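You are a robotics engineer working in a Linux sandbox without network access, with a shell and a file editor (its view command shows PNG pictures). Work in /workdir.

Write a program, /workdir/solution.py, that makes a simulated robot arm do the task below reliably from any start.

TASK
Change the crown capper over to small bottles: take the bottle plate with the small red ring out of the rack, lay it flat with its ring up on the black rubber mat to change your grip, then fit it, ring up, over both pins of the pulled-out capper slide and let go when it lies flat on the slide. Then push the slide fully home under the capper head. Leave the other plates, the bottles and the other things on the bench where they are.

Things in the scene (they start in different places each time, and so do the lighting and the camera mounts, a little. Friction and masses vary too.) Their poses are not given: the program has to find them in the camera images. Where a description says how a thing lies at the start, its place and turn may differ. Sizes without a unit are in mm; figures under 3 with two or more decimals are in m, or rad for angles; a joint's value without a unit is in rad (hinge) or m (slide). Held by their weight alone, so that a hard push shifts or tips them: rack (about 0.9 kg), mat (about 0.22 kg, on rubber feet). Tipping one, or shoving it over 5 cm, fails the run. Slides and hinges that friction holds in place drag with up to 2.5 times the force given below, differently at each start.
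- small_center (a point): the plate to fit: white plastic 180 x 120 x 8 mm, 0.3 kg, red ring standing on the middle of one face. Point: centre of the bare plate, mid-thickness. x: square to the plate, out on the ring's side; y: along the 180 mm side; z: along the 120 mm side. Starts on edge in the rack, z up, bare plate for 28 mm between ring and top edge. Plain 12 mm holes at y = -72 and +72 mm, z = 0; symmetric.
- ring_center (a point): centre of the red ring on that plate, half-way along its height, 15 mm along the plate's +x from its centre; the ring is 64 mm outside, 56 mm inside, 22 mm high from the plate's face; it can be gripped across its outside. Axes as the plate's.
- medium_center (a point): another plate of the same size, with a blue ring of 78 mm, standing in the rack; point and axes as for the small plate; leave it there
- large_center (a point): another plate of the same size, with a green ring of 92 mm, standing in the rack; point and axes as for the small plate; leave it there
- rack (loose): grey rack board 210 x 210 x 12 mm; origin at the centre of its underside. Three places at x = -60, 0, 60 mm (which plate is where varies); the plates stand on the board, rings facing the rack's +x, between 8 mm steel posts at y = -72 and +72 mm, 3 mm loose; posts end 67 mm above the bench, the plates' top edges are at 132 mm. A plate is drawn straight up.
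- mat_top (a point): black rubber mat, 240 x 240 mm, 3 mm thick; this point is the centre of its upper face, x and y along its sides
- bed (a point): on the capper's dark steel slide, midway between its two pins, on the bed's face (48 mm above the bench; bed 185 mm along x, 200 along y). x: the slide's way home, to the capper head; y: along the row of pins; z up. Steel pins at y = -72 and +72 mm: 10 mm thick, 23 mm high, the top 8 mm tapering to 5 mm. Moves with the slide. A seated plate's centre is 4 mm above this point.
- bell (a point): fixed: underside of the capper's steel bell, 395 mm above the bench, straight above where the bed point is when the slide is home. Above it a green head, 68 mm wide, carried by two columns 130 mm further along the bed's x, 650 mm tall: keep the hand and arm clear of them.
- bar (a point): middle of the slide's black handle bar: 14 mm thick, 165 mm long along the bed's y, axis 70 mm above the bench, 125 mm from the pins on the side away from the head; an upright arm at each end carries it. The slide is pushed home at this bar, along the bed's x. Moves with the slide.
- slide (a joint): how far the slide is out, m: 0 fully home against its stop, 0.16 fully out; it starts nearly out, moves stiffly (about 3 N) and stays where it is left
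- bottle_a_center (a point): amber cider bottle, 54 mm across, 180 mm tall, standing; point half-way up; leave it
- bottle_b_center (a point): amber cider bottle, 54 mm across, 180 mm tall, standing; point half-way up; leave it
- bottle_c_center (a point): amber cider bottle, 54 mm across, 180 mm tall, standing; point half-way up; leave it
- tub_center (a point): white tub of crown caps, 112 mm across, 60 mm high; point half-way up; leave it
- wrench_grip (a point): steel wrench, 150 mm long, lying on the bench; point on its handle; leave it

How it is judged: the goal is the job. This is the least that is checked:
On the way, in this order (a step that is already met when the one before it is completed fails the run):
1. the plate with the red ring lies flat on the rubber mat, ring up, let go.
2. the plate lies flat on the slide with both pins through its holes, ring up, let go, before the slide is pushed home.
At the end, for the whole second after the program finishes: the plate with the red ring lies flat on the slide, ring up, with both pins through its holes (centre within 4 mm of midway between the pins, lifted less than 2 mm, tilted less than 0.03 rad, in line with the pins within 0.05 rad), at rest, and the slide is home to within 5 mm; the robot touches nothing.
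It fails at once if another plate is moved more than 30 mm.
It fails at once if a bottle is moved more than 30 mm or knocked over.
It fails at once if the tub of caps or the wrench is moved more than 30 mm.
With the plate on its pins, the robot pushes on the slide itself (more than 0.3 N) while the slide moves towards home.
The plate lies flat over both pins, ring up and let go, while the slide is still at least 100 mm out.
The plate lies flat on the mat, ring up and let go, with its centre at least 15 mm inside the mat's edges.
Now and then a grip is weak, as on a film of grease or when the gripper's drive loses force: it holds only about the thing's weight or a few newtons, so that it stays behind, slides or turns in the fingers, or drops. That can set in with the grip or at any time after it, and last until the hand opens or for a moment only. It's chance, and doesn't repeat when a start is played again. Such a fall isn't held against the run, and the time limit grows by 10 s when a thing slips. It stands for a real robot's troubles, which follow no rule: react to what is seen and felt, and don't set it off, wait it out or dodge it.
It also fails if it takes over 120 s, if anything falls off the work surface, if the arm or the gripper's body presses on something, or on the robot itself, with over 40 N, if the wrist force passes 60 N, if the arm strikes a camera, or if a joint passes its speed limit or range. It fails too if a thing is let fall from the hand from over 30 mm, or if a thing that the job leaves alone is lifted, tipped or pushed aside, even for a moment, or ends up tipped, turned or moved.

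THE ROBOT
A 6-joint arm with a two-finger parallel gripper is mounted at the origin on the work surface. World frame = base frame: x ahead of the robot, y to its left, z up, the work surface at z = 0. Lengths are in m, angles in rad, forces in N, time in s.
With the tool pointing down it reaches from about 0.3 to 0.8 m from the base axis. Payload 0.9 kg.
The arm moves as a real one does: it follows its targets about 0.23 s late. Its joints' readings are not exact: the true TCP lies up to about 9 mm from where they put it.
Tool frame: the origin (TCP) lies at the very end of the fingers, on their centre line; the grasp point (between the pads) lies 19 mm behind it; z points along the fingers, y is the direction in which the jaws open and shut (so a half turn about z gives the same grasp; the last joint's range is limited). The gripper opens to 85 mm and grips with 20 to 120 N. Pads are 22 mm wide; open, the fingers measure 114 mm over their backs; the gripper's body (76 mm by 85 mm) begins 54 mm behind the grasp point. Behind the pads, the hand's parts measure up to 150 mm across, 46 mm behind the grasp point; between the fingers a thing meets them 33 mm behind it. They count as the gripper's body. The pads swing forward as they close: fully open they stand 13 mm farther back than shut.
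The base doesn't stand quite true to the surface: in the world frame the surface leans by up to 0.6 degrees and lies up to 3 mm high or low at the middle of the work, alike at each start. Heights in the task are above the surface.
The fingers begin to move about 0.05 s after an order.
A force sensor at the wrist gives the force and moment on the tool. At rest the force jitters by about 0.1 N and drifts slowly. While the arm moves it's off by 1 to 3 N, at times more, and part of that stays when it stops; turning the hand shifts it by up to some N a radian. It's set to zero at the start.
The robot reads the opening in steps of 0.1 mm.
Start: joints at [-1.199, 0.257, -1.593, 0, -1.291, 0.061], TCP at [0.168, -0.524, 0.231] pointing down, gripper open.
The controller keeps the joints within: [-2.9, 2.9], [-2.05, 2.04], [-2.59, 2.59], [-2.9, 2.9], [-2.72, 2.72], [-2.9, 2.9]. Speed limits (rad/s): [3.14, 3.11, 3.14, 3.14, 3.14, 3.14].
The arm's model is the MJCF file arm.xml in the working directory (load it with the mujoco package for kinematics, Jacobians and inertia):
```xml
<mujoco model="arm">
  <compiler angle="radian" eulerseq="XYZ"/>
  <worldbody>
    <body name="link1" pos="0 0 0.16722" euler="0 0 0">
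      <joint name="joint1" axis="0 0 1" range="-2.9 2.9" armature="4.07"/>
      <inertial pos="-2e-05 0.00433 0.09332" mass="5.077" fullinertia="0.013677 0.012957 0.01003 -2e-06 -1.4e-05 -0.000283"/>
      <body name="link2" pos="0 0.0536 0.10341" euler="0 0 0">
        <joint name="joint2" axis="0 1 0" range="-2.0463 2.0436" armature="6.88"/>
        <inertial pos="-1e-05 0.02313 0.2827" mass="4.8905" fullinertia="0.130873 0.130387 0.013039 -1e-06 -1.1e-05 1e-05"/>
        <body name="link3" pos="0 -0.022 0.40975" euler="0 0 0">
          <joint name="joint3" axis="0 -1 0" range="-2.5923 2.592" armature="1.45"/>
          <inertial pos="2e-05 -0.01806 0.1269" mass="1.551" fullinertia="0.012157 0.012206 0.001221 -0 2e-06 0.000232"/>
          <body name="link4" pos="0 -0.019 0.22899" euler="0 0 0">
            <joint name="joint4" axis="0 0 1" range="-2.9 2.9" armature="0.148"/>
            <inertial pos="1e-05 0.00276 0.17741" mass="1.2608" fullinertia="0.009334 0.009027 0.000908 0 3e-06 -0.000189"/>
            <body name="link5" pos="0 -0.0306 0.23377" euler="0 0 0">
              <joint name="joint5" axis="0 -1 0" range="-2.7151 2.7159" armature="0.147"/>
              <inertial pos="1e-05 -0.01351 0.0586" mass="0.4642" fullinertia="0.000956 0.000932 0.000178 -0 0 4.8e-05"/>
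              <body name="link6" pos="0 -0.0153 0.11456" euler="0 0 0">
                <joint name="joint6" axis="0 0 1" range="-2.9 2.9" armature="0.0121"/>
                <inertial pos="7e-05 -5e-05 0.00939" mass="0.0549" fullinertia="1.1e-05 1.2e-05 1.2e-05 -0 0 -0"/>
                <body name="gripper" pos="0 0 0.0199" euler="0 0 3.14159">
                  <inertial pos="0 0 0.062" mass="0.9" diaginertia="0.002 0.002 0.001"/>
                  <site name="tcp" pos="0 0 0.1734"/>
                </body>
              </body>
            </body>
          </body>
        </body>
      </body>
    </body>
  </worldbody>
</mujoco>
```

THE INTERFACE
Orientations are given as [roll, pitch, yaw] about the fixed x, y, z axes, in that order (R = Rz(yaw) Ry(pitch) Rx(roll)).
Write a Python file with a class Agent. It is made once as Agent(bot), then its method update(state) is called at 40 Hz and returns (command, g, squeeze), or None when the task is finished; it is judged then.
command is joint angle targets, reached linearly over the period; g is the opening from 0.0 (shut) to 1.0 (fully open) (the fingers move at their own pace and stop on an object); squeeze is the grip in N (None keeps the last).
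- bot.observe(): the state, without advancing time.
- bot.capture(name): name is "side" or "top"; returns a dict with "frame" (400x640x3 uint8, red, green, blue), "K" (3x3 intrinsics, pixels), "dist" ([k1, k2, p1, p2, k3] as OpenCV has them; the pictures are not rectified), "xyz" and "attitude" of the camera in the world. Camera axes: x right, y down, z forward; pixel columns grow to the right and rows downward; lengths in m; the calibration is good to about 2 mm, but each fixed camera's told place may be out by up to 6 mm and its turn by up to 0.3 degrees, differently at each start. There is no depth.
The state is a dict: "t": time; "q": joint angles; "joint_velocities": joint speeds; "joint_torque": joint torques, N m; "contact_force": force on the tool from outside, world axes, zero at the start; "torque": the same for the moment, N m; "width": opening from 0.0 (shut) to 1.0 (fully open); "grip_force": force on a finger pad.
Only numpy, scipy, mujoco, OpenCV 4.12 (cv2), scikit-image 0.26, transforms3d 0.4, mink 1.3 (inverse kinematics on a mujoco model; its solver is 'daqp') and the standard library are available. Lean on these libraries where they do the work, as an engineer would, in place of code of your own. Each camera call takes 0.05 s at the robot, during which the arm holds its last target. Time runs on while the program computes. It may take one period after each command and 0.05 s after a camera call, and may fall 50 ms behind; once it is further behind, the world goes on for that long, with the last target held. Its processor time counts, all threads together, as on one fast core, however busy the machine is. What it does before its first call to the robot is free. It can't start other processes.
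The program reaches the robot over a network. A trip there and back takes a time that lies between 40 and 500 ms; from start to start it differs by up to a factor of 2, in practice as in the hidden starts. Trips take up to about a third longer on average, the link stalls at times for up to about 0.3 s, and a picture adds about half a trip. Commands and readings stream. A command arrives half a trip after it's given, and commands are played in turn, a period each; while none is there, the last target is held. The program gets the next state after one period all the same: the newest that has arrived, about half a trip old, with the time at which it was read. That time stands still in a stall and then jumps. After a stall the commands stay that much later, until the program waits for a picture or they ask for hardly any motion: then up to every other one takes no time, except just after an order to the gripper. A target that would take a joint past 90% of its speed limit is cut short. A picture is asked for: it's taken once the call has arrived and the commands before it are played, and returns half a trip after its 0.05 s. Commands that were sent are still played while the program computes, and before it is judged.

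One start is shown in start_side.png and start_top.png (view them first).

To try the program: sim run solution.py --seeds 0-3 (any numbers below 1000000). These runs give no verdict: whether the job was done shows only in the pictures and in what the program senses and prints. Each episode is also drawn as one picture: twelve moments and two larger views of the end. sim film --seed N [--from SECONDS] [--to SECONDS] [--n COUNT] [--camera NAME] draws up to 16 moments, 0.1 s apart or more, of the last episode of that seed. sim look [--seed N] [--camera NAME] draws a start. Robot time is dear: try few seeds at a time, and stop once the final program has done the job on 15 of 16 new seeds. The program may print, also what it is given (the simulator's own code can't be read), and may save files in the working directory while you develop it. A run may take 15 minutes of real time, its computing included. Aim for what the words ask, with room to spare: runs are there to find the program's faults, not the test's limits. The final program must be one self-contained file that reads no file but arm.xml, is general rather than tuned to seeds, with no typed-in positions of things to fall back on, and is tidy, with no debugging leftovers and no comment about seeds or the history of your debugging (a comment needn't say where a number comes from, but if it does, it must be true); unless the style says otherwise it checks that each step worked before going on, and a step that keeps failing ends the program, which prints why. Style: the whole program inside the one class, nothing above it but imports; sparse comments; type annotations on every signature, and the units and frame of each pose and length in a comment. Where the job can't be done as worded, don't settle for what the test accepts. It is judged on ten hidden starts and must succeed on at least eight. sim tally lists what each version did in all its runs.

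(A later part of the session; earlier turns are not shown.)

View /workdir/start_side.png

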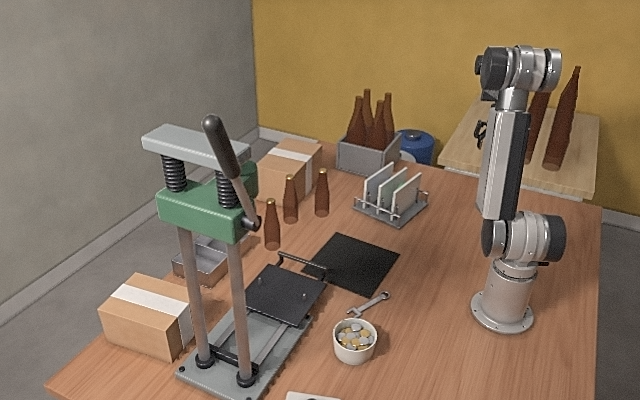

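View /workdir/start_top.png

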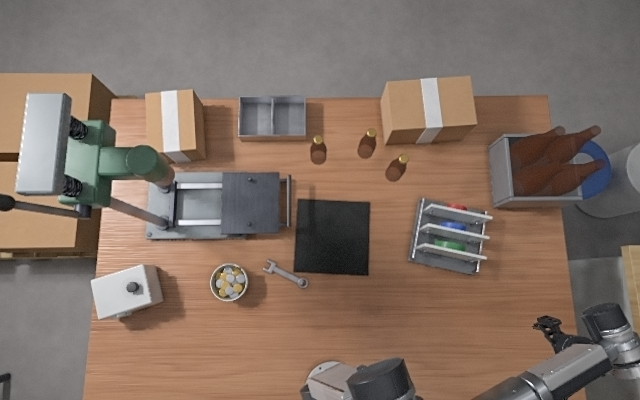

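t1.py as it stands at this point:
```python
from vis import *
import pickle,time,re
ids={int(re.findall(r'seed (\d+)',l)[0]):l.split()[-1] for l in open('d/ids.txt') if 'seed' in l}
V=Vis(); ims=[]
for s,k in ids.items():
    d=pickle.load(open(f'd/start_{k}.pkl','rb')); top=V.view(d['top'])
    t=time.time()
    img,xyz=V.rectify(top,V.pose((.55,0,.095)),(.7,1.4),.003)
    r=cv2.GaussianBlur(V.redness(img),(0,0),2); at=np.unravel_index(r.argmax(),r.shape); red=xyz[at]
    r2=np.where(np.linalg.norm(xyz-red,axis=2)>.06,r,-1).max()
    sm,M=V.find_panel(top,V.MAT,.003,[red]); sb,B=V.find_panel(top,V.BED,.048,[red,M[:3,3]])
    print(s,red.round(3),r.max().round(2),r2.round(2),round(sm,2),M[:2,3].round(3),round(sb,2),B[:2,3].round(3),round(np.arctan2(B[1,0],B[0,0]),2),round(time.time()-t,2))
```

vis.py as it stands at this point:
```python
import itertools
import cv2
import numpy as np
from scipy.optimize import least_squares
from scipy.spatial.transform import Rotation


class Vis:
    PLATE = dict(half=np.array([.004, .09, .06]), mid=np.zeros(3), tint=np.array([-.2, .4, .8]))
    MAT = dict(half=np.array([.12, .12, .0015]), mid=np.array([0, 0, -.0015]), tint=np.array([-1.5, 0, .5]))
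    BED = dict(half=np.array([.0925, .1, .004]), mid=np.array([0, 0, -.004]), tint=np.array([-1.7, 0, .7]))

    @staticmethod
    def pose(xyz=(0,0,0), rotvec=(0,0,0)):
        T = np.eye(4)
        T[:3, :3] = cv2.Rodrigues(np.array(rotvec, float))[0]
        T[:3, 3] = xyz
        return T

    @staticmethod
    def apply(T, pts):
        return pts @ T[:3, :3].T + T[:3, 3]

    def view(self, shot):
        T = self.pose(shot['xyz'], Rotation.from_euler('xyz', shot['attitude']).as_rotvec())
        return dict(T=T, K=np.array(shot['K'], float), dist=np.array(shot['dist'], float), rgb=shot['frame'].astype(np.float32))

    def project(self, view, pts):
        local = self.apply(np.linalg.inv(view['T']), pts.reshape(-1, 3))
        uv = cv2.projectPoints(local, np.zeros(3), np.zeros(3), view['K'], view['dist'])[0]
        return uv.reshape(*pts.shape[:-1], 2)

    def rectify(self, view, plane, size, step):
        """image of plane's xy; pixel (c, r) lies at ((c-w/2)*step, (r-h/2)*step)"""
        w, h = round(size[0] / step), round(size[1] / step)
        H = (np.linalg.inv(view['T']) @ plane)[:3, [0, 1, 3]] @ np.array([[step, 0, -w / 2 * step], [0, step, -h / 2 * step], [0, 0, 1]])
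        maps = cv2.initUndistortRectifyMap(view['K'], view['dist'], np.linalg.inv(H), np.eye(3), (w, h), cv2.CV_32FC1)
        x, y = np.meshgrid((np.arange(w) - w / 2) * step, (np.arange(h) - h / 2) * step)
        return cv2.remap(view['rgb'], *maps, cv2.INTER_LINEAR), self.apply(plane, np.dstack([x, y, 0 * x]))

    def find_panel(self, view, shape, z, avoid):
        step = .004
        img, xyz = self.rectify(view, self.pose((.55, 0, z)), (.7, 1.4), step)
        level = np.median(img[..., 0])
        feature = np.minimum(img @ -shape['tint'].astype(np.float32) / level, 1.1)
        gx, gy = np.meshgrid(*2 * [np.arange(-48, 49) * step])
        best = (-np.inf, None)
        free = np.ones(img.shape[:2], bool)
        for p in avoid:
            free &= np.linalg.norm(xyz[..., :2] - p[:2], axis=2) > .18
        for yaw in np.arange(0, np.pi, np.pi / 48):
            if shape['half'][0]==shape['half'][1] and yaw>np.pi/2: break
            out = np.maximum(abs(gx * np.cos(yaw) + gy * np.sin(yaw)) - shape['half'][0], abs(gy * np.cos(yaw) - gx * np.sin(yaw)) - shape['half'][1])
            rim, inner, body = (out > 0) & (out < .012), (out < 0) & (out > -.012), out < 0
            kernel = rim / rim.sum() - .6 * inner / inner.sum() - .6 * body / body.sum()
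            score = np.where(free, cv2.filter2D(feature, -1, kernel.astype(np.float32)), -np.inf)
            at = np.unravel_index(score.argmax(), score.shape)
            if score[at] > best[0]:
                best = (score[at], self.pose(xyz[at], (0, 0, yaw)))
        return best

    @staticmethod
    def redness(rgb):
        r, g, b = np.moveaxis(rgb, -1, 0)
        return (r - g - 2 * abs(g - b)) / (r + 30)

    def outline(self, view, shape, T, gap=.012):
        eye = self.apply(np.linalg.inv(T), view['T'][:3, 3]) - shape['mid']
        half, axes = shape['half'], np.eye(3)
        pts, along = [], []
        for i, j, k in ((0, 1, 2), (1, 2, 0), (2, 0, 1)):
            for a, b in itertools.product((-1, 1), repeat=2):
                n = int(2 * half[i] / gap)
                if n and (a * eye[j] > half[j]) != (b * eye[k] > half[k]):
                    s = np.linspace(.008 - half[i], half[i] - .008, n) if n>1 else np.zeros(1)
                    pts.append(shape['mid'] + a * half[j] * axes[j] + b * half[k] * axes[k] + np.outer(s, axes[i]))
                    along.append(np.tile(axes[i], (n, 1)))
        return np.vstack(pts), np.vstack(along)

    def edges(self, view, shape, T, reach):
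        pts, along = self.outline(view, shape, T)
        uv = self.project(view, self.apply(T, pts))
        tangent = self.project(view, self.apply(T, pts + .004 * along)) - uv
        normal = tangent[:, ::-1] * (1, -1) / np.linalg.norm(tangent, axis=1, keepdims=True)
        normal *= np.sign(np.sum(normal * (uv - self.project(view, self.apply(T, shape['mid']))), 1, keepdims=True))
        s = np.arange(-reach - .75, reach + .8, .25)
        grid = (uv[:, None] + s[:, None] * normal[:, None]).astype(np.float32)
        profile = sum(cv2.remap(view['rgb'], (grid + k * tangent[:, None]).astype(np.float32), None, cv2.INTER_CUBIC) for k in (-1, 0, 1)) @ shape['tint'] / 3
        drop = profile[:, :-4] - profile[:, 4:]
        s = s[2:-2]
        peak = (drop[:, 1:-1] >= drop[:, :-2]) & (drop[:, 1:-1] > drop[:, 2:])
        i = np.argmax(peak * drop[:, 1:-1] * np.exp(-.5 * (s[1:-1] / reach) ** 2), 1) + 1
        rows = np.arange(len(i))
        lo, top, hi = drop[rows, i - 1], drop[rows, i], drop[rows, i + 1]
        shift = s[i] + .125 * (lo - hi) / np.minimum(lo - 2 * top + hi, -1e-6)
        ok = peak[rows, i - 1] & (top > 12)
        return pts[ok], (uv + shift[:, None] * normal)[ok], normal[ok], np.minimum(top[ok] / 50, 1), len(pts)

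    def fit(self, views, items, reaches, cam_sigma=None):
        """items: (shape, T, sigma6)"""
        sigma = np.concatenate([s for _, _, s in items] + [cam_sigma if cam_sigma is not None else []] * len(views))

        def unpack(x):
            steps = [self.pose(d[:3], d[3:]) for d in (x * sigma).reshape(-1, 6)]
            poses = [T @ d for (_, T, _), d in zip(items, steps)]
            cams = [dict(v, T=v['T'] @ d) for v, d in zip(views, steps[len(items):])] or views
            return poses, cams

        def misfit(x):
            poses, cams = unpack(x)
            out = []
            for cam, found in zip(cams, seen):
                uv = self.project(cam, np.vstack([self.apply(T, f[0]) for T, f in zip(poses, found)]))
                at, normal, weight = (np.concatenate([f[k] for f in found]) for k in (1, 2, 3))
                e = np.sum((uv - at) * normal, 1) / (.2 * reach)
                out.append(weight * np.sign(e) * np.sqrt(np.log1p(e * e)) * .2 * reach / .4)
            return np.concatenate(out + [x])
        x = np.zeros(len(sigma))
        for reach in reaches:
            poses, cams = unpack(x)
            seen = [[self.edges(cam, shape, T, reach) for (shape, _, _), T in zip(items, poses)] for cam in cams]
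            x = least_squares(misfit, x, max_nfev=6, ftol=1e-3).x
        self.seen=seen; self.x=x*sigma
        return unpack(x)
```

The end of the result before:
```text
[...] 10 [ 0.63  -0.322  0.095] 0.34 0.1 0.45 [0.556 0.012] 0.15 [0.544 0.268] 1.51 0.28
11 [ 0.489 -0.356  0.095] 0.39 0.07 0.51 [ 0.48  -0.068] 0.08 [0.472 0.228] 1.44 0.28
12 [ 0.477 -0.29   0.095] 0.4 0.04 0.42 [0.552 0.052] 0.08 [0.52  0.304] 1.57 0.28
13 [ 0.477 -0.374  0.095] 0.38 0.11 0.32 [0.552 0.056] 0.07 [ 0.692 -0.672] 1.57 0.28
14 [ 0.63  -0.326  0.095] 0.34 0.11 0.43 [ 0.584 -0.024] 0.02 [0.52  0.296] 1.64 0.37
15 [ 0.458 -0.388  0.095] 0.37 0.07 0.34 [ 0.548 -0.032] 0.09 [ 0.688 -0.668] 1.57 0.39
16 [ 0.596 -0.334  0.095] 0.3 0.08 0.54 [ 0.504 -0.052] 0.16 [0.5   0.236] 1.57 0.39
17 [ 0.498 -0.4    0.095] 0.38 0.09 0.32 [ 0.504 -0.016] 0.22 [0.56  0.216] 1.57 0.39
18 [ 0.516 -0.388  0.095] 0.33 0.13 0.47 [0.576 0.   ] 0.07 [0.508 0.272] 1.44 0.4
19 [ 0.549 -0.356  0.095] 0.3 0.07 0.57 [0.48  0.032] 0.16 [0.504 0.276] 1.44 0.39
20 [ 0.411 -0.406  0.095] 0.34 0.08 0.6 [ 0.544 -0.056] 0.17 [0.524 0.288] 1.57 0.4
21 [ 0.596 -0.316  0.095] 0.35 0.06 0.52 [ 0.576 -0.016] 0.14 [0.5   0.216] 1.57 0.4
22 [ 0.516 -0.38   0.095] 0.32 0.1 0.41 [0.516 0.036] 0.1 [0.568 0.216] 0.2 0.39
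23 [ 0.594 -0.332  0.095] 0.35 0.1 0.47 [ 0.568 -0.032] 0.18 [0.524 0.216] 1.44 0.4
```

```bash
cd /workdir; cat > t2.py <<'E'
from vis import *
import pickle,time,re
ids={int(re.findall(r'seed (\d+)',l)[0]):l.split()[-1] for l in open('d/ids.txt') if 'seed' in l}
V=Vis(); ims=[];ims2=[]
for s,k in ids.items():
    d=pickle.load(open(f'd/start_{k}.pkl','rb')); top=V.view(d['top'])
    img,xyz=V.rectify(top,V.pose((.53,.3,.048),(0,0,np.pi/2)),(.7,.36),.002)
    ims.append(img)
    img,xyz=V.rectify(V.view(d['side']),V.pose((.53,.3,.048),(0,0,np.pi/2)),(.7,.36),.002)
    ims2.append(img)
cv2.imwrite('d/z.png',np.vstack([np.hstack(ims[i:i+4]) for i in range(0,24,4)])[...,::-1])
cv2.imwrite('d/o.png',np.vstack([np.hstack(ims2[i:i+4]) for i in range(0,24,4)])[...,::-1])
E
python t2.py
```

View /workdir/d/z.png

View /workdir/d/o.png

```text
[ WARN:0@0.504] global loadsave.cpp:1063 imwrite_ Unsupported depth image for selected encoder is fallbacked to CV_8U.
```

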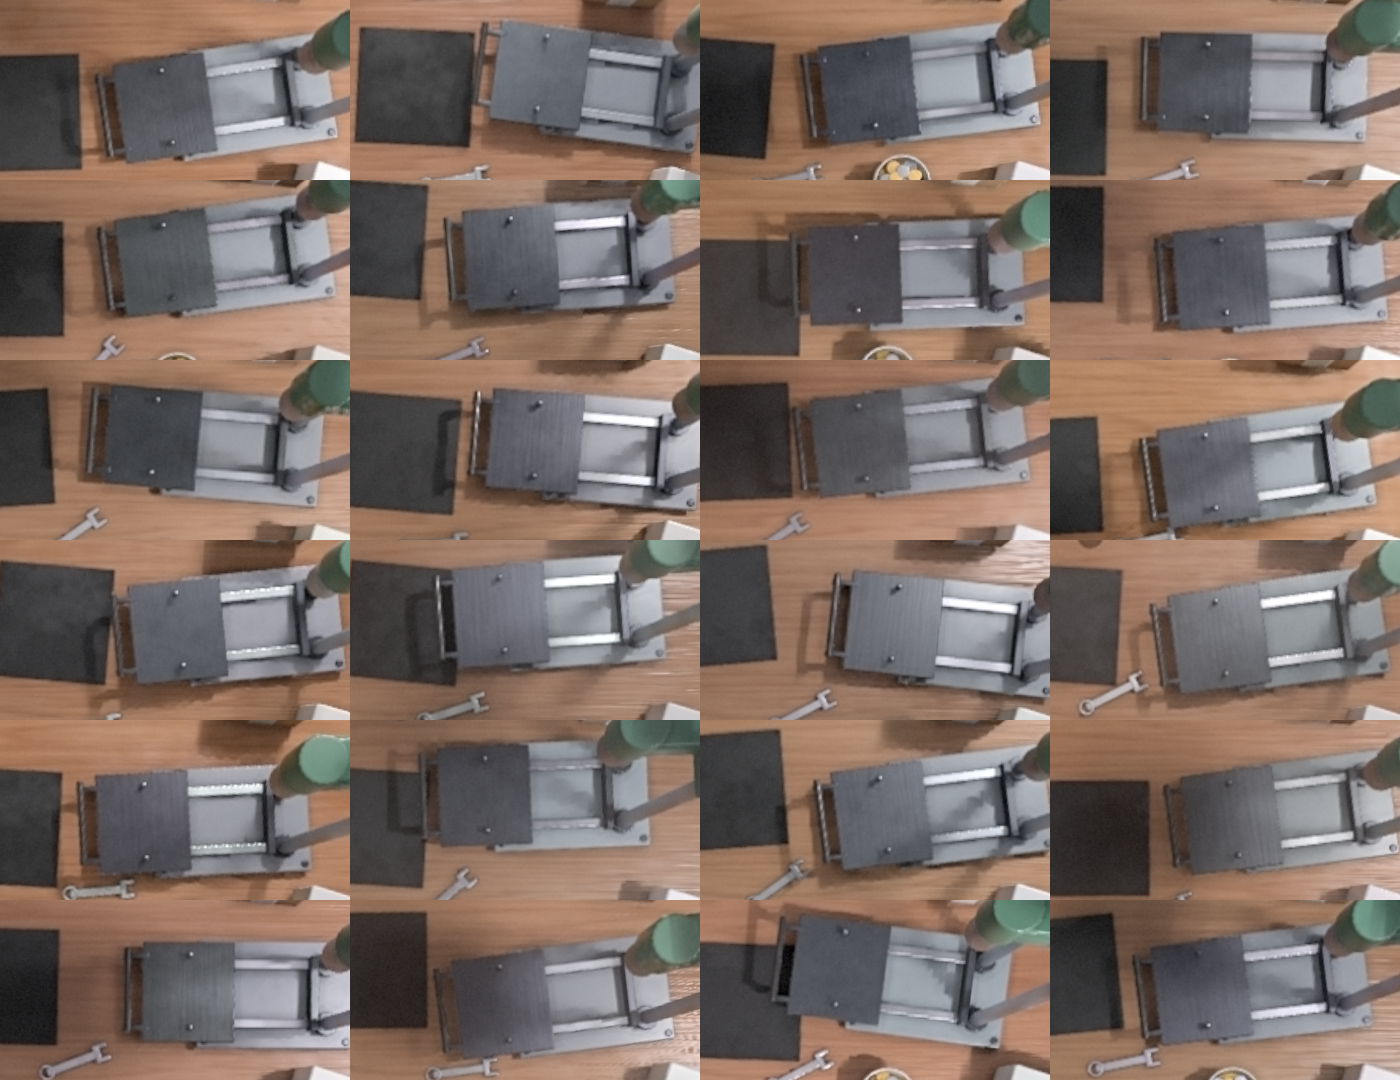

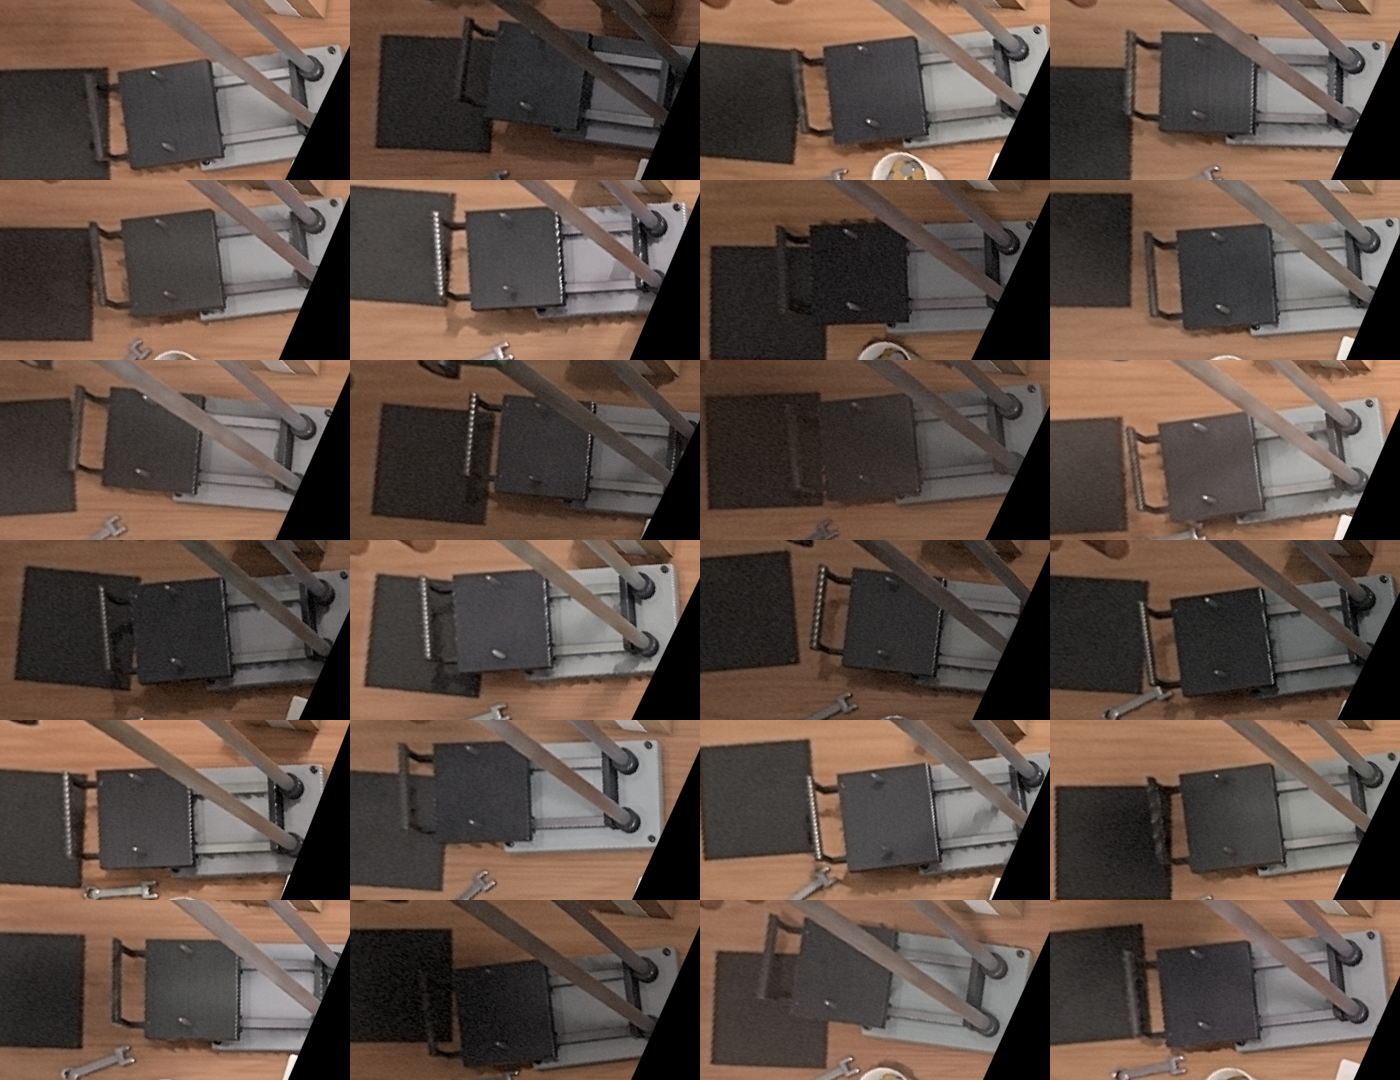

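```bash
cd /workdir; python - <<'E'
s=open('vis.py').read()
a=s.index("    def find_panel"); b=s.index("    @staticmethod\n    def redness")
s=s[:a]+'''    def find_panel(self, view, shape, z):
        step = .004
        img, xyz = self.rectify(view, self.pose((.55, 0, z)), (.7, 1.4), step)
        level = np.median(img[..., 0])
        slope = np.sqrt(sum(cv2.Sobel(img, -1, *d) ** 2 for d in ((1, 0), (0, 1))).sum(2))
        busy = np.tanh(slope / level)
        pale = np.minimum(img @ -shape['tint'].astype(np.float32) / level, 1.1)
        gx, gy = np.meshgrid(*2 * [np.arange(-48, 49) * step])
        best = (-np.inf, None)
        for yaw in np.arange(0, np.pi, np.pi / 60):
            x, y = abs(gx * np.cos(yaw) + gy * np.sin(yaw)), abs(gy * np.cos(yaw) - gx * np.sin(yaw))
            out = np.maximum(x - shape['half'][0], y - shape['half'][1])
            rim, body = abs(out) < .004, out < -.008
            kernel = rim / rim.sum() - body / body.sum()
            if shape is self.BED:
                pins = np.hypot(x, y - .072) < .008
                kernel += .6 * pins / pins.sum()
            score = cv2.filter2D(busy, -1, kernel.astype(np.float32)) - cv2.filter2D(pale, -1, (body / body.sum()).astype(np.float32))
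            at = np.unravel_index(score.argmax(), score.shape)
            if score[at] > best[0]:
                best = (score[at], self.pose(xyz[at], (0, 0, yaw)))
        return best

    def find_rack(self, view):
        step = .002
        img, xyz = self.rectify(view, self.pose((.55, 0, .095)), (.7, 1.4), .003)
        red = cv2.GaussianBlur(self.redness(img), (0, 0), 2)
        ring = xyz[np.unravel_index(red.argmax(), red.shape)]
        best = (-np.inf,)
        for yaw in np.arange(-.7, .7, .03) + 0:
            img, xyz = self.rectify(view, self.pose((*ring[:2], .132), (0, 0, yaw)), (.4, .3), step)
            white = img @ self.PLATE['tint'].astype(np.float32)
            face = cv2.blur(white, (3, 90))
            score = face - np.roll(face, -4, 1) - .5 * cv2.blur(np.roll(white, 48, 0) + np.roll(white, -48, 0), (3, 5)) * .2
            for slot in (-1, 0, 1):
                total = sum(np.roll(cv2.dilate(score, np.ones((1, 3))), 30 * (slot - k), 1) for k in (-1, 0, 1)) + score
                total = total[55:95, 80:105]
                at = np.unravel_index(total.argmax(), total.shape)
                if total[at] > best[0]:
                    best = (total[at], self.pose(xyz[55:95, 80:105][at] - (0, 0, .06), (0, 0, yaw)), slot)
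        return best

'''+s[b:]
open('vis.py','w').write(s)
E
cat > t1.py <<'E'
from vis import *
import pickle,time,re
np.set_printoptions(precision=1,suppress=True,linewidth=200)
ids={int(re.findall(r'seed (\d+)',l)[0]):l.split()[-1] for l in open('d/ids.txt') if 'seed' in l}
V=Vis(); res={}; ims=[]
def draw(cam,items,poses,seen,c,size,k=4):
    u=V.project(cam,c).astype(int); o=u-np.array(size)//2
    im=cv2.resize(cv2.getRectSubPix(np.clip(cam['rgb'],0,255).astype(np.uint8),size,tuple((o+(np.array(size)-1)/2).astype(float))),None,fx=k,fy=k,interpolation=cv2.INTER_CUBIC)
    for (sh,_,_),T,f in zip(items,poses,seen):
        for p in V.project(cam,V.apply(T,V.outline(cam,sh,T)[0])): cv2.circle(im,tuple(((p-o+.5)*k).astype(int)),1,(0,255,0),-1)
        for p in f[1]: cv2.circle(im,tuple(((p-o+.5)*k).astype(int)),1,(255,0,0),-1)
    return im
for s,k in ids.items():
    d=pickle.load(open(f'd/start_{k}.pkl','rb')); top=V.view(d['top']); side=V.view(d['side'])
    t=time.time()
    sm,M=V.find_panel(top,V.MAT,.003); sb,B=V.find_panel(top,V.BED,.048); sr,P,slot=V.find_rack(top)
    t1=time.time()
    sg=np.array([.01,.01,.002,.005,.005,.05])
    items=[(V.MAT,M,sg),(V.BED,B,sg)]+[(V.PLATE,P@V.pose((.06*(j-slot),0,0)),np.array([.005,.005,.002,.005,.03,.03])) for j in (-1,0,1)]
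    poses,_=V.fit([top],items,(3,1.5))
    items=[(a,T,c) for (a,_,c),T in zip(items,poses)]
    poses,cams=V.fit([top,side],items,(4,2,1.2,1.2),np.array([.003]*3+[.0025]*3))
    print(s,round(sm,2),poses[0][:3,3]*1e3,round(sb,2),poses[1][:3,3]*1e3,round(np.arctan2(B[1,0],B[0,0]),2),int(sr),slot,poses[slot+3][:3,3]*1e3,V.x[-12:]*1e3,round(t1-t,2),round(time.time()-t1,2))
    res[s]=(poses,cams,slot)
    ims.append(np.hstack([draw(cams[0],items,poses,V.seen[0],np.array([.52,0,.05]),(320,130),3),draw(cams[1],items,poses,V.seen[1],np.array([.52,0.1,.05]),(200,195),2)]))
pickle.dump(res,open('d/res.pkl','wb'))
for j in range(6): cv2.imwrite(f'd/f{j}.png',np.vstack(ims[4*j:4*j+4])[...,::-1])
E
python t1.py
```

View /workdir/d/f0.png

```text
0 0.38 [490.5  -8.8   0.9] 0.59 [493.9 279.6  44.3] 1.47 327 0 [ 529.4 -334.6   71.9] [ 1.   0.9 -2.5  0.2 -0.2 -1.7 -2.4 -3.7 -4.5  2.2 -1.9  2.9] 1.11 0.52
1 0.32 [547.   77.8  -0.6] 0.49 [560.7 329.1  45.4] 1.73 357 -1 [ 411.5 -313.6   72.4] [ 0.8 -0.6 -3.8  0.5  0.8  1.5  0.2  1.8 -5.  -2.2 -1.6  1.2] 1.19 0.51
2 0.55 [526.2 -29.4   1.5] 0.6 [531.3 289.   43.9] 1.47 327 0 [ 542.3 -358.9   72.3] [ 0.2 -0.2 -1.5  0.7 -0.6  0.1  1.6 -2.8 -2.1  0.5  1.5  1.1] 1.07 0.38
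3 0.46 [483.1 -54.2   2.1] 0.57 [547.2 263.8  44.2] 1.62 290 1 [ 544.8 -329.8   71.7] [-1.1  0.  -3.4  0.8 -1.5  1.   0.5 -0.2 -0.2 -2.6 -1.2  1.7] 1.3 0.66
4 0.51 [521.9 -42.3  -0.3] 0.57 [546.2 282.9  43.2] 1.47 298 0 [ 505.  -321.2   71.6] [-0.5 -0.3 -4.5  0.7  0.  -2.8  1.3 -2.7 -3.8  0.7  2.7  3.9] 1.3 0.6
5 0.35 [605.7 -21.3   0.1] 0.46 [556.6 272.4  44.3] 1.52 316 1 [ 547.8 -334.7   72. ] [ 0.5  0.3 -2.7  1.2  0.3 -1.7  0.1 -1.9 -4.3 -0.4  1.5  2. ] 1.25 0.46
6 0.26 [482.8  34.6   1.9] 0.57 [525.8 261.5  43.8] 1.52 346 -1 [ 494.9 -318.9   72.2] [ 0.1 -0.3 -2.   1.5 -0.8  3.   1.8 -1.2 -1.  -1.1 -0.7 -0.9] 1.07 0.36
7 0.53 [594.3 -62.2   1.3] 0.59 [517.2 296.3  44.9] 1.47 287 -1 [ 487.9 -400.4   73.2] [-0.3 -0.6 -2.4  0.5 -0.9 -0.   1.9 -1.3 -0.9 -0.6  1.4  1.9] 1.28 0.67
8 0.48 [539.2 -69.1   1.4] 0.72 [556.7 255.3  43.7] 1.68 340 0 [ 513.5 -358.7   72.7] [ 1.   0.8 -1.7  0.5 -0.2 -0.9 -1.7 -0.6 -2.6 -2.3 -2.1  2.8] 1.29 0.52
9 0.33 [532.   46.9  -0.9] 0.44 [545.2 316.9  49.8] 1.68 312 -1 [ 510.7 -331.4   71.3] [ 0.6  0.9  0.2 -0.2  0.5 -3.7 -1.7 -3.9 -4.8  4.8  1.4  2.2] 1.27 0.52
10 0.38 [553.7  15.6   1.1] 0.49 [542.3 274.3  44.2] 1.47 296 1 [ 609.8 -319.    72.2] [-0.8  0.4 -3.   0.  -1.  -1.9  0.1 -3.  -0.7  1.9  1.2  2.3] 1.05 0.44
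11 0.41 [486.  -70.3   1.4] 0.43 [488.7 268.6  45.3] 1.41 325 0 [ 477.9 -358.3   72.4] [ 0.2 -0.7 -1.8  1.7 -0.1  0.1  3.3  0.6 -3.4 -1.9  3.9  0.9] 1.17 0.68
12 0.31 [554.5  54.1  -0.1] 0.57 [528.9 307.4  43.5] 1.47 399 0 [ 468.  -315.    72.7] [-0.1 -0.9 -4.2 -0.2 -0.2 -2.6  1.  -0.3 -1.8 -1.7  1.9  4.5] 1.33 0.71
13 0.07 [550.8  54.4   2.3] 0.32 [558.2 250.5  45.9] 1.52 314 -1 [ 466.5 -410.2   73.5] [ 0.7  0.4  0.2 -0.7  0.2 -1.9 -2.4 -1.6 -3.4  0.7 -2.5  3.7] 1.32 0.49
14 0.37 [587.3 -26.7   2.2] 0.36 [545.  336.1  45. ] 1.68 294 1 [ 608.6 -322.4   72.3] [ 1.  -0.5 -0.8  1.1  0.4  0.2  1.4  0.3 -4.3 -1.7  0.8  1.4] 0.99 0.31
15 0.27 [551.1 -32.    1.6] 0.29 [513.3 289.4  45. ] 1.41 339 -1 [ 446.7 -387.    72.5] [ 0.4  0.4 -1.6  0.6  0.1  0.2 -1.2 -2.2 -3.5  0.6 -1.9  1. ] 0.9 0.56
16 0.43 [506.6 -51.3   0.7] 0.6 [508.3 236.8  43.8] 1.52 319 1 [ 578.1 -330.9   72.3] [ 0.8 -0.7 -1.9  1.5  0.  -0.5  2.8 -0.  -4.  -2.7  3.2  2. ] 1.21 0.53
17 0.22 [505.  -18.1   1.8] 0.56 [563.1 217.9  44.2] 1.52 306 -1 [ 486.7 -403.8   72.7] [ 1.1 -0.4 -2.4  1.5  0.4 -0.2  1.   2.1 -5.3 -3.7  1.   2.1] 1.19 0.56
18 0.36 [580.9  -0.2  -2.3] 0.43 [516.2 312.2  48. ] 1.47 300 0 [ 498.4 -384.3   70.6] [ 0.3  0.1 -3.   1.2  0.9 -0.3 -0.7 -1.2 -5.   2.1  0.5 -0.3] 1.2 0.65
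19 0.47 [482.1  30.4   0.6] 0.28 [513.2 315.2  45. ] 1.41 323 0 [ 529.9 -354.7   72. ] [ 1.  -0.4 -3.   1.7  0.5  1.3  0.8  0.6 -5.  -2.6 -0.4  0.4] 1.22 0.5
20 0.48 [547.8 -53.8   2.9] 0.41 [528.6 329.6  45.7] 1.57 245 -1 [ 396.9 -402.2   72.5] [-0.8 -1.  -0.8  0.5 -0.6 -0.3  2.7 -1.1 -2.5 -1.6  2.   2.9] 1.23 0.66
21 0.4 [575.1 -17.3   1.8] 0.32 [496.7 254.7  45.9] 1.47 251 1 [ 575.4 -316.    71.8] [ 0.8  0.8 -0.3 -1.8  0.9 -2.2 -3.8 -1.8 -4.3  1.3 -3.4  3.3] 1.23 0.53
22 0.19 [515.1  36.1   2. ] 0.65 [571.7 228.3  45.1] 1.68 428 0 [ 496.5 -374.9   72.4] [ 0.2  0.2 -0.7 -0.1 -0.4 -1.7 -0.1 -2.3 -1.7  0.7  0.3  3. ] 1.21 0.4
23 0.44 [566.1 -32.    0.7] 0.44 [526.6 255.3  44.5] 1.47 302 1 [ 575.6 -329.5   72.1] [-0.   0.3 -1.7 -0.4 -0.5 -3.9 -0.2 -2.5 -3.4  0.7  1.5  5.2] 1.2 0.54
```

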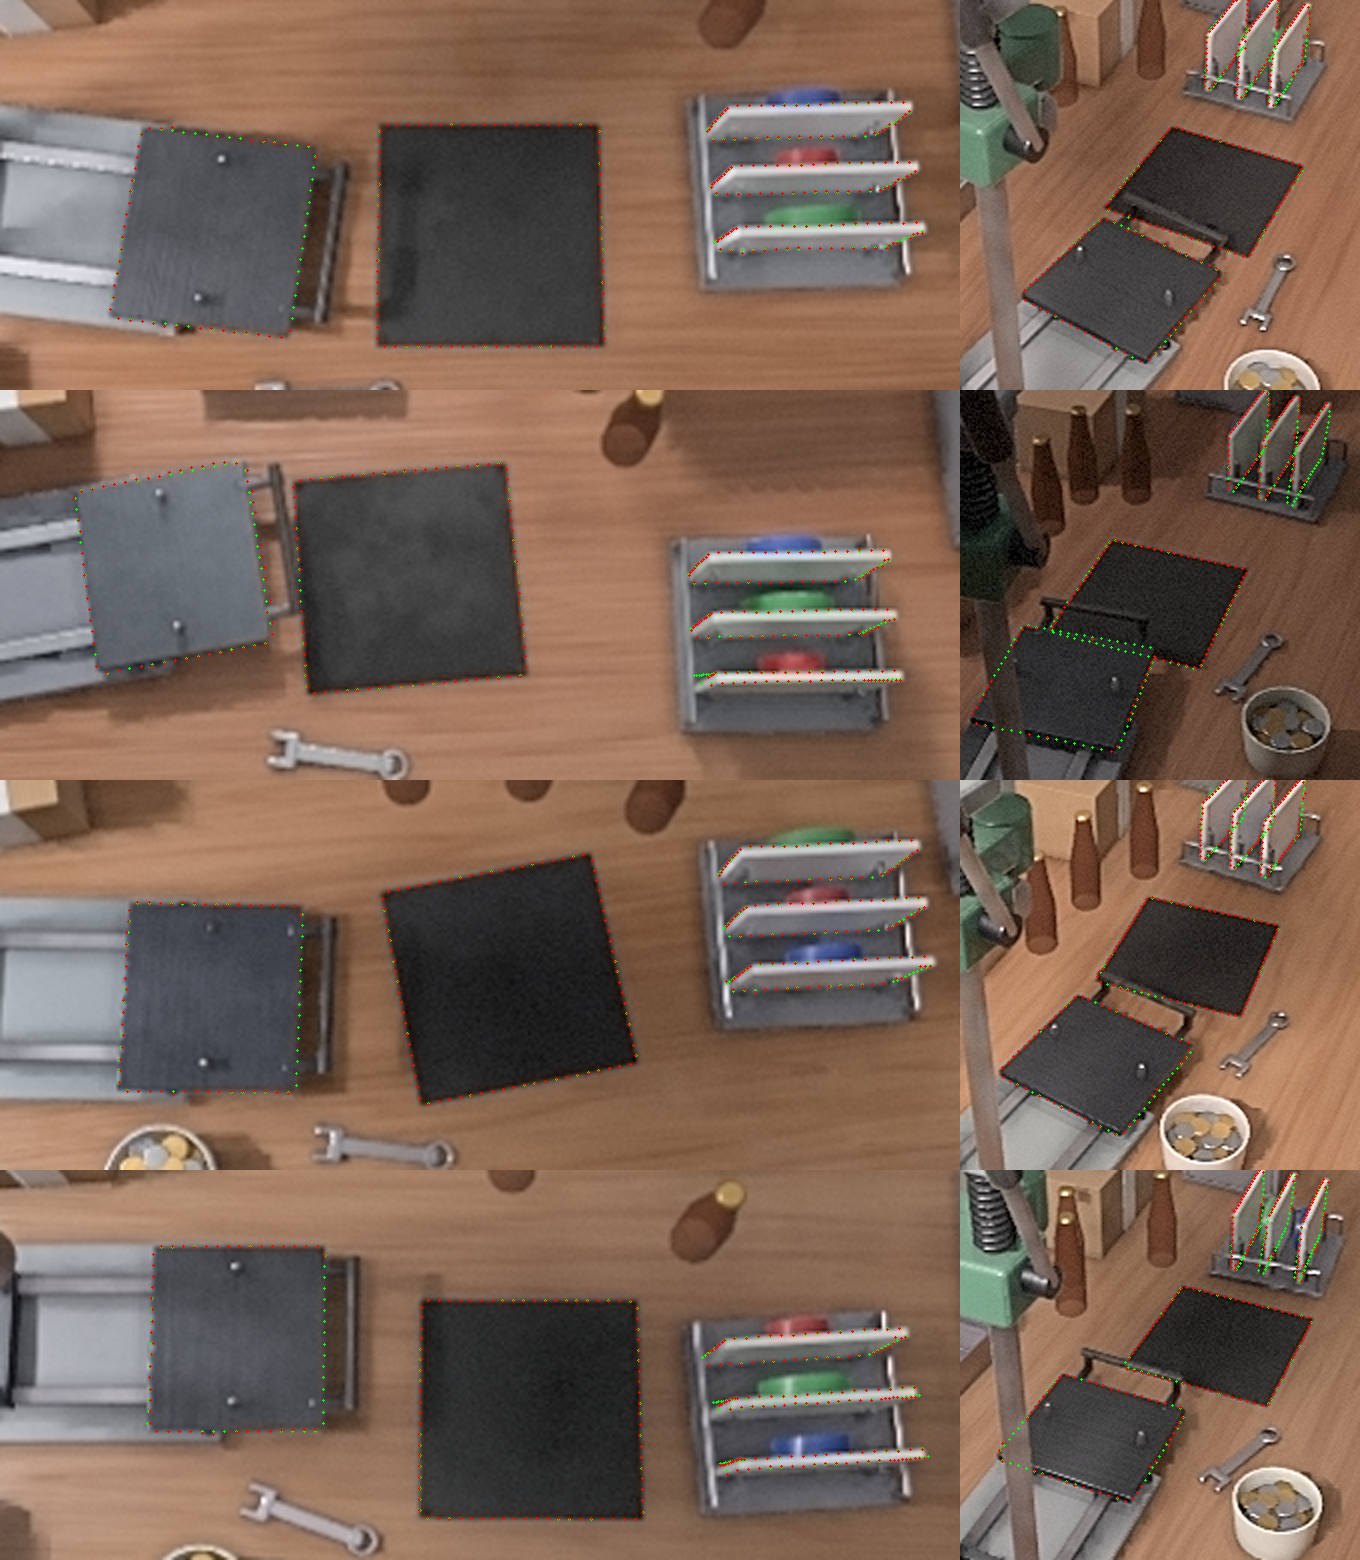

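```bash
cd /workdir; python - <<'E'
s=open('vis.py').read()
s=s.replace("""        return dict(T=T, K=np.array(shot['K'], float), dist=np.array(shot['dist'], float), rgb=shot['frame'].astype(np.float32))""",
"""        K, dist = np.array(shot['K'], float), np.array(shot['dist'], float)
        rgb = shot['frame'].astype(np.float32)
        rgb = cv2.remap(rgb, *cv2.initUndistortRectifyMap(K, dist, None, K, rgb.shape[1::-1], cv2.CV_32FC1), cv2.INTER_CUBIC)
        return dict(T=T, K=K, dist=dist*0, rgb=rgb * np.float32(160 / np.median(rgb[len(rgb) // 2:, :, 0])))""")
s=s.replace("""        local = self.apply(np.linalg.inv(view['T']), pts.reshape(-1, 3))
        uv = cv2.projectPoints(local, np.zeros(3), np.zeros(3), view['K'], view['dist'])[0]
        return uv.reshape(*pts.shape[:-1], 2)""","""        uvw = (pts - view['T'][:3, 3]) @ (view['T'][:3, :3] @ view['K'].T)
        return uvw[..., :2] / uvw[..., 2:]""")
s=s.replace("""for k in (-1, 0, 1)) @ shape['tint'] / 3
        drop = profile[:, :-4] - profile[:, 4:]""","""for k in (-1, 0, 1)) / 3
        change = profile[:, :-4] - profile[:, 4:]
        drop = np.linalg.norm(change, axis=2)*.6
        if shape is not self.BED:
            drop *= np.sign(change @ shape['tint'])""").replace("top > 12","top > 6").replace("top[ok] / 50","top[ok] / 30")
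open('vis.py','w').write(s)
E
cat > t3.py <<'E'
from vis import *
import pickle,time,re
np.set_printoptions(precision=2,suppress=True,linewidth=200)
ids={int(re.findall(r'seed (\d+)',l)[0]):l.split()[-1] for l in open('d/ids.txt') if 'seed' in l}
res=pickle.load(open('d/res.pkl','rb'))
V=Vis(); acc={}; R={}
for s,k in ids.items():
    d=pickle.load(open(f'd/start_{k}.pkl','rb')); views=[V.view(d['top']),V.view(d['side'])]
    poses,_,slot=res[s]
    sg=np.array([.01,.01,.004,.005,.005,.05])
    items=[(V.MAT,poses[0],sg),(V.BED,poses[1],sg)]+[(V.PLATE,P,np.array([.005,.005,.004,.005,.01,.03])) for P in poses[2:]]
    poses,cams=V.fit(views,items,(3,2,1.2,1.2),np.array([.003]*3+[.0025]*3))
    for c,cam in enumerate(cams):
        for z in (0,.02):
            acc.setdefault((c,z),[]).append(V.rectify(cam,poses[1]@V.pose((0,0,z)),(.3,.25),.0005)[0])
        for j,nm in ((0,'mat'),(1,'bed')):
            f=V.seen[c][j]; e=np.sum((f[1]-V.project(cam,V.apply(poses[j],f[0])))*f[2],1); h=items[j][0]['half']
            for side,m in (('+x',f[0][:,0]>h[0]-1e-4),('-x',f[0][:,0]<-h[0]+1e-4),('+y',f[0][:,1]>h[1]-1e-4),('-y',f[0][:,1]<-h[1]+1e-4)):
                if m.sum()>3 and j==1: R.setdefault((nm,c,side),[]).append(np.median(e[m]))
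            if j==0: R.setdefault((nm,c),[]).append(np.median(e))
        R.setdefault(('plate',c),[]).append(np.median(np.concatenate([np.sum((f[1]-V.project(cam,V.apply(T,f[0])))*f[2],1) for T,f in zip(poses[2:],V.seen[c][2:])])))
    R.setdefault('z',[]).append([T[2,3]*1e3 for T in poses]); R.setdefault('cam',[]).append(V.x[-12:]*1e3)
for k,v in R.items(): print(k,len(v),np.mean(v,0).round(2),np.std(v,0).round(2))
ims=[]
for k,v in acc.items():
    im=np.clip(np.mean(v,0)*1.4,0,255).astype(np.uint8)
    for y in (-1,1): cv2.circle(im,(300,250+144*y),10,(255,0,0),1)
    cv2.rectangle(im,(300-185,50),(300+185,450),(0,255,0),1); ims.append(im)
cv2.imwrite('d/z.png',np.vstack([np.hstack(ims[:2]),np.hstack(ims[2:])])[...,::-1])
E
python t3.py
```

View /workdir/d/z.png

```text
('mat', 0) 24 -0.03 0.03
('bed', 0, '+x') 24 -0.0 0.08
('bed', 0, '-x') 24 -0.09 0.24
('bed', 0, '+y') 24 -0.07 0.29
('bed', 0, '-y') 24 0.02 0.29
('plate', 0) 24 0.02 0.02
('mat', 1) 24 -0.04 0.03
('bed', 1, '+x') 24 -0.12 0.39
('bed', 1, '-x') 24 0.04 0.24
('bed', 1, '+y') 24 -0.1 0.31
('bed', 1, '-y') 24 -0.1 0.14
('plate', 1) 24 -0.01 0.02
z 24 [-0.66 42.65 72.54 71.96 71.32] [1.36 2.15 1.52 1.38 1.52]
cam 24 [ 0.85 -0.03 -0.43  0.7   0.2  -1.13 -0.38 -0.55 -3.27 -0.41  0.54  1.06] [0.92 0.84 1.33 1.03 0.79 1.57 1.53 1.46 1.54 1.81 1.76 1.27]
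```

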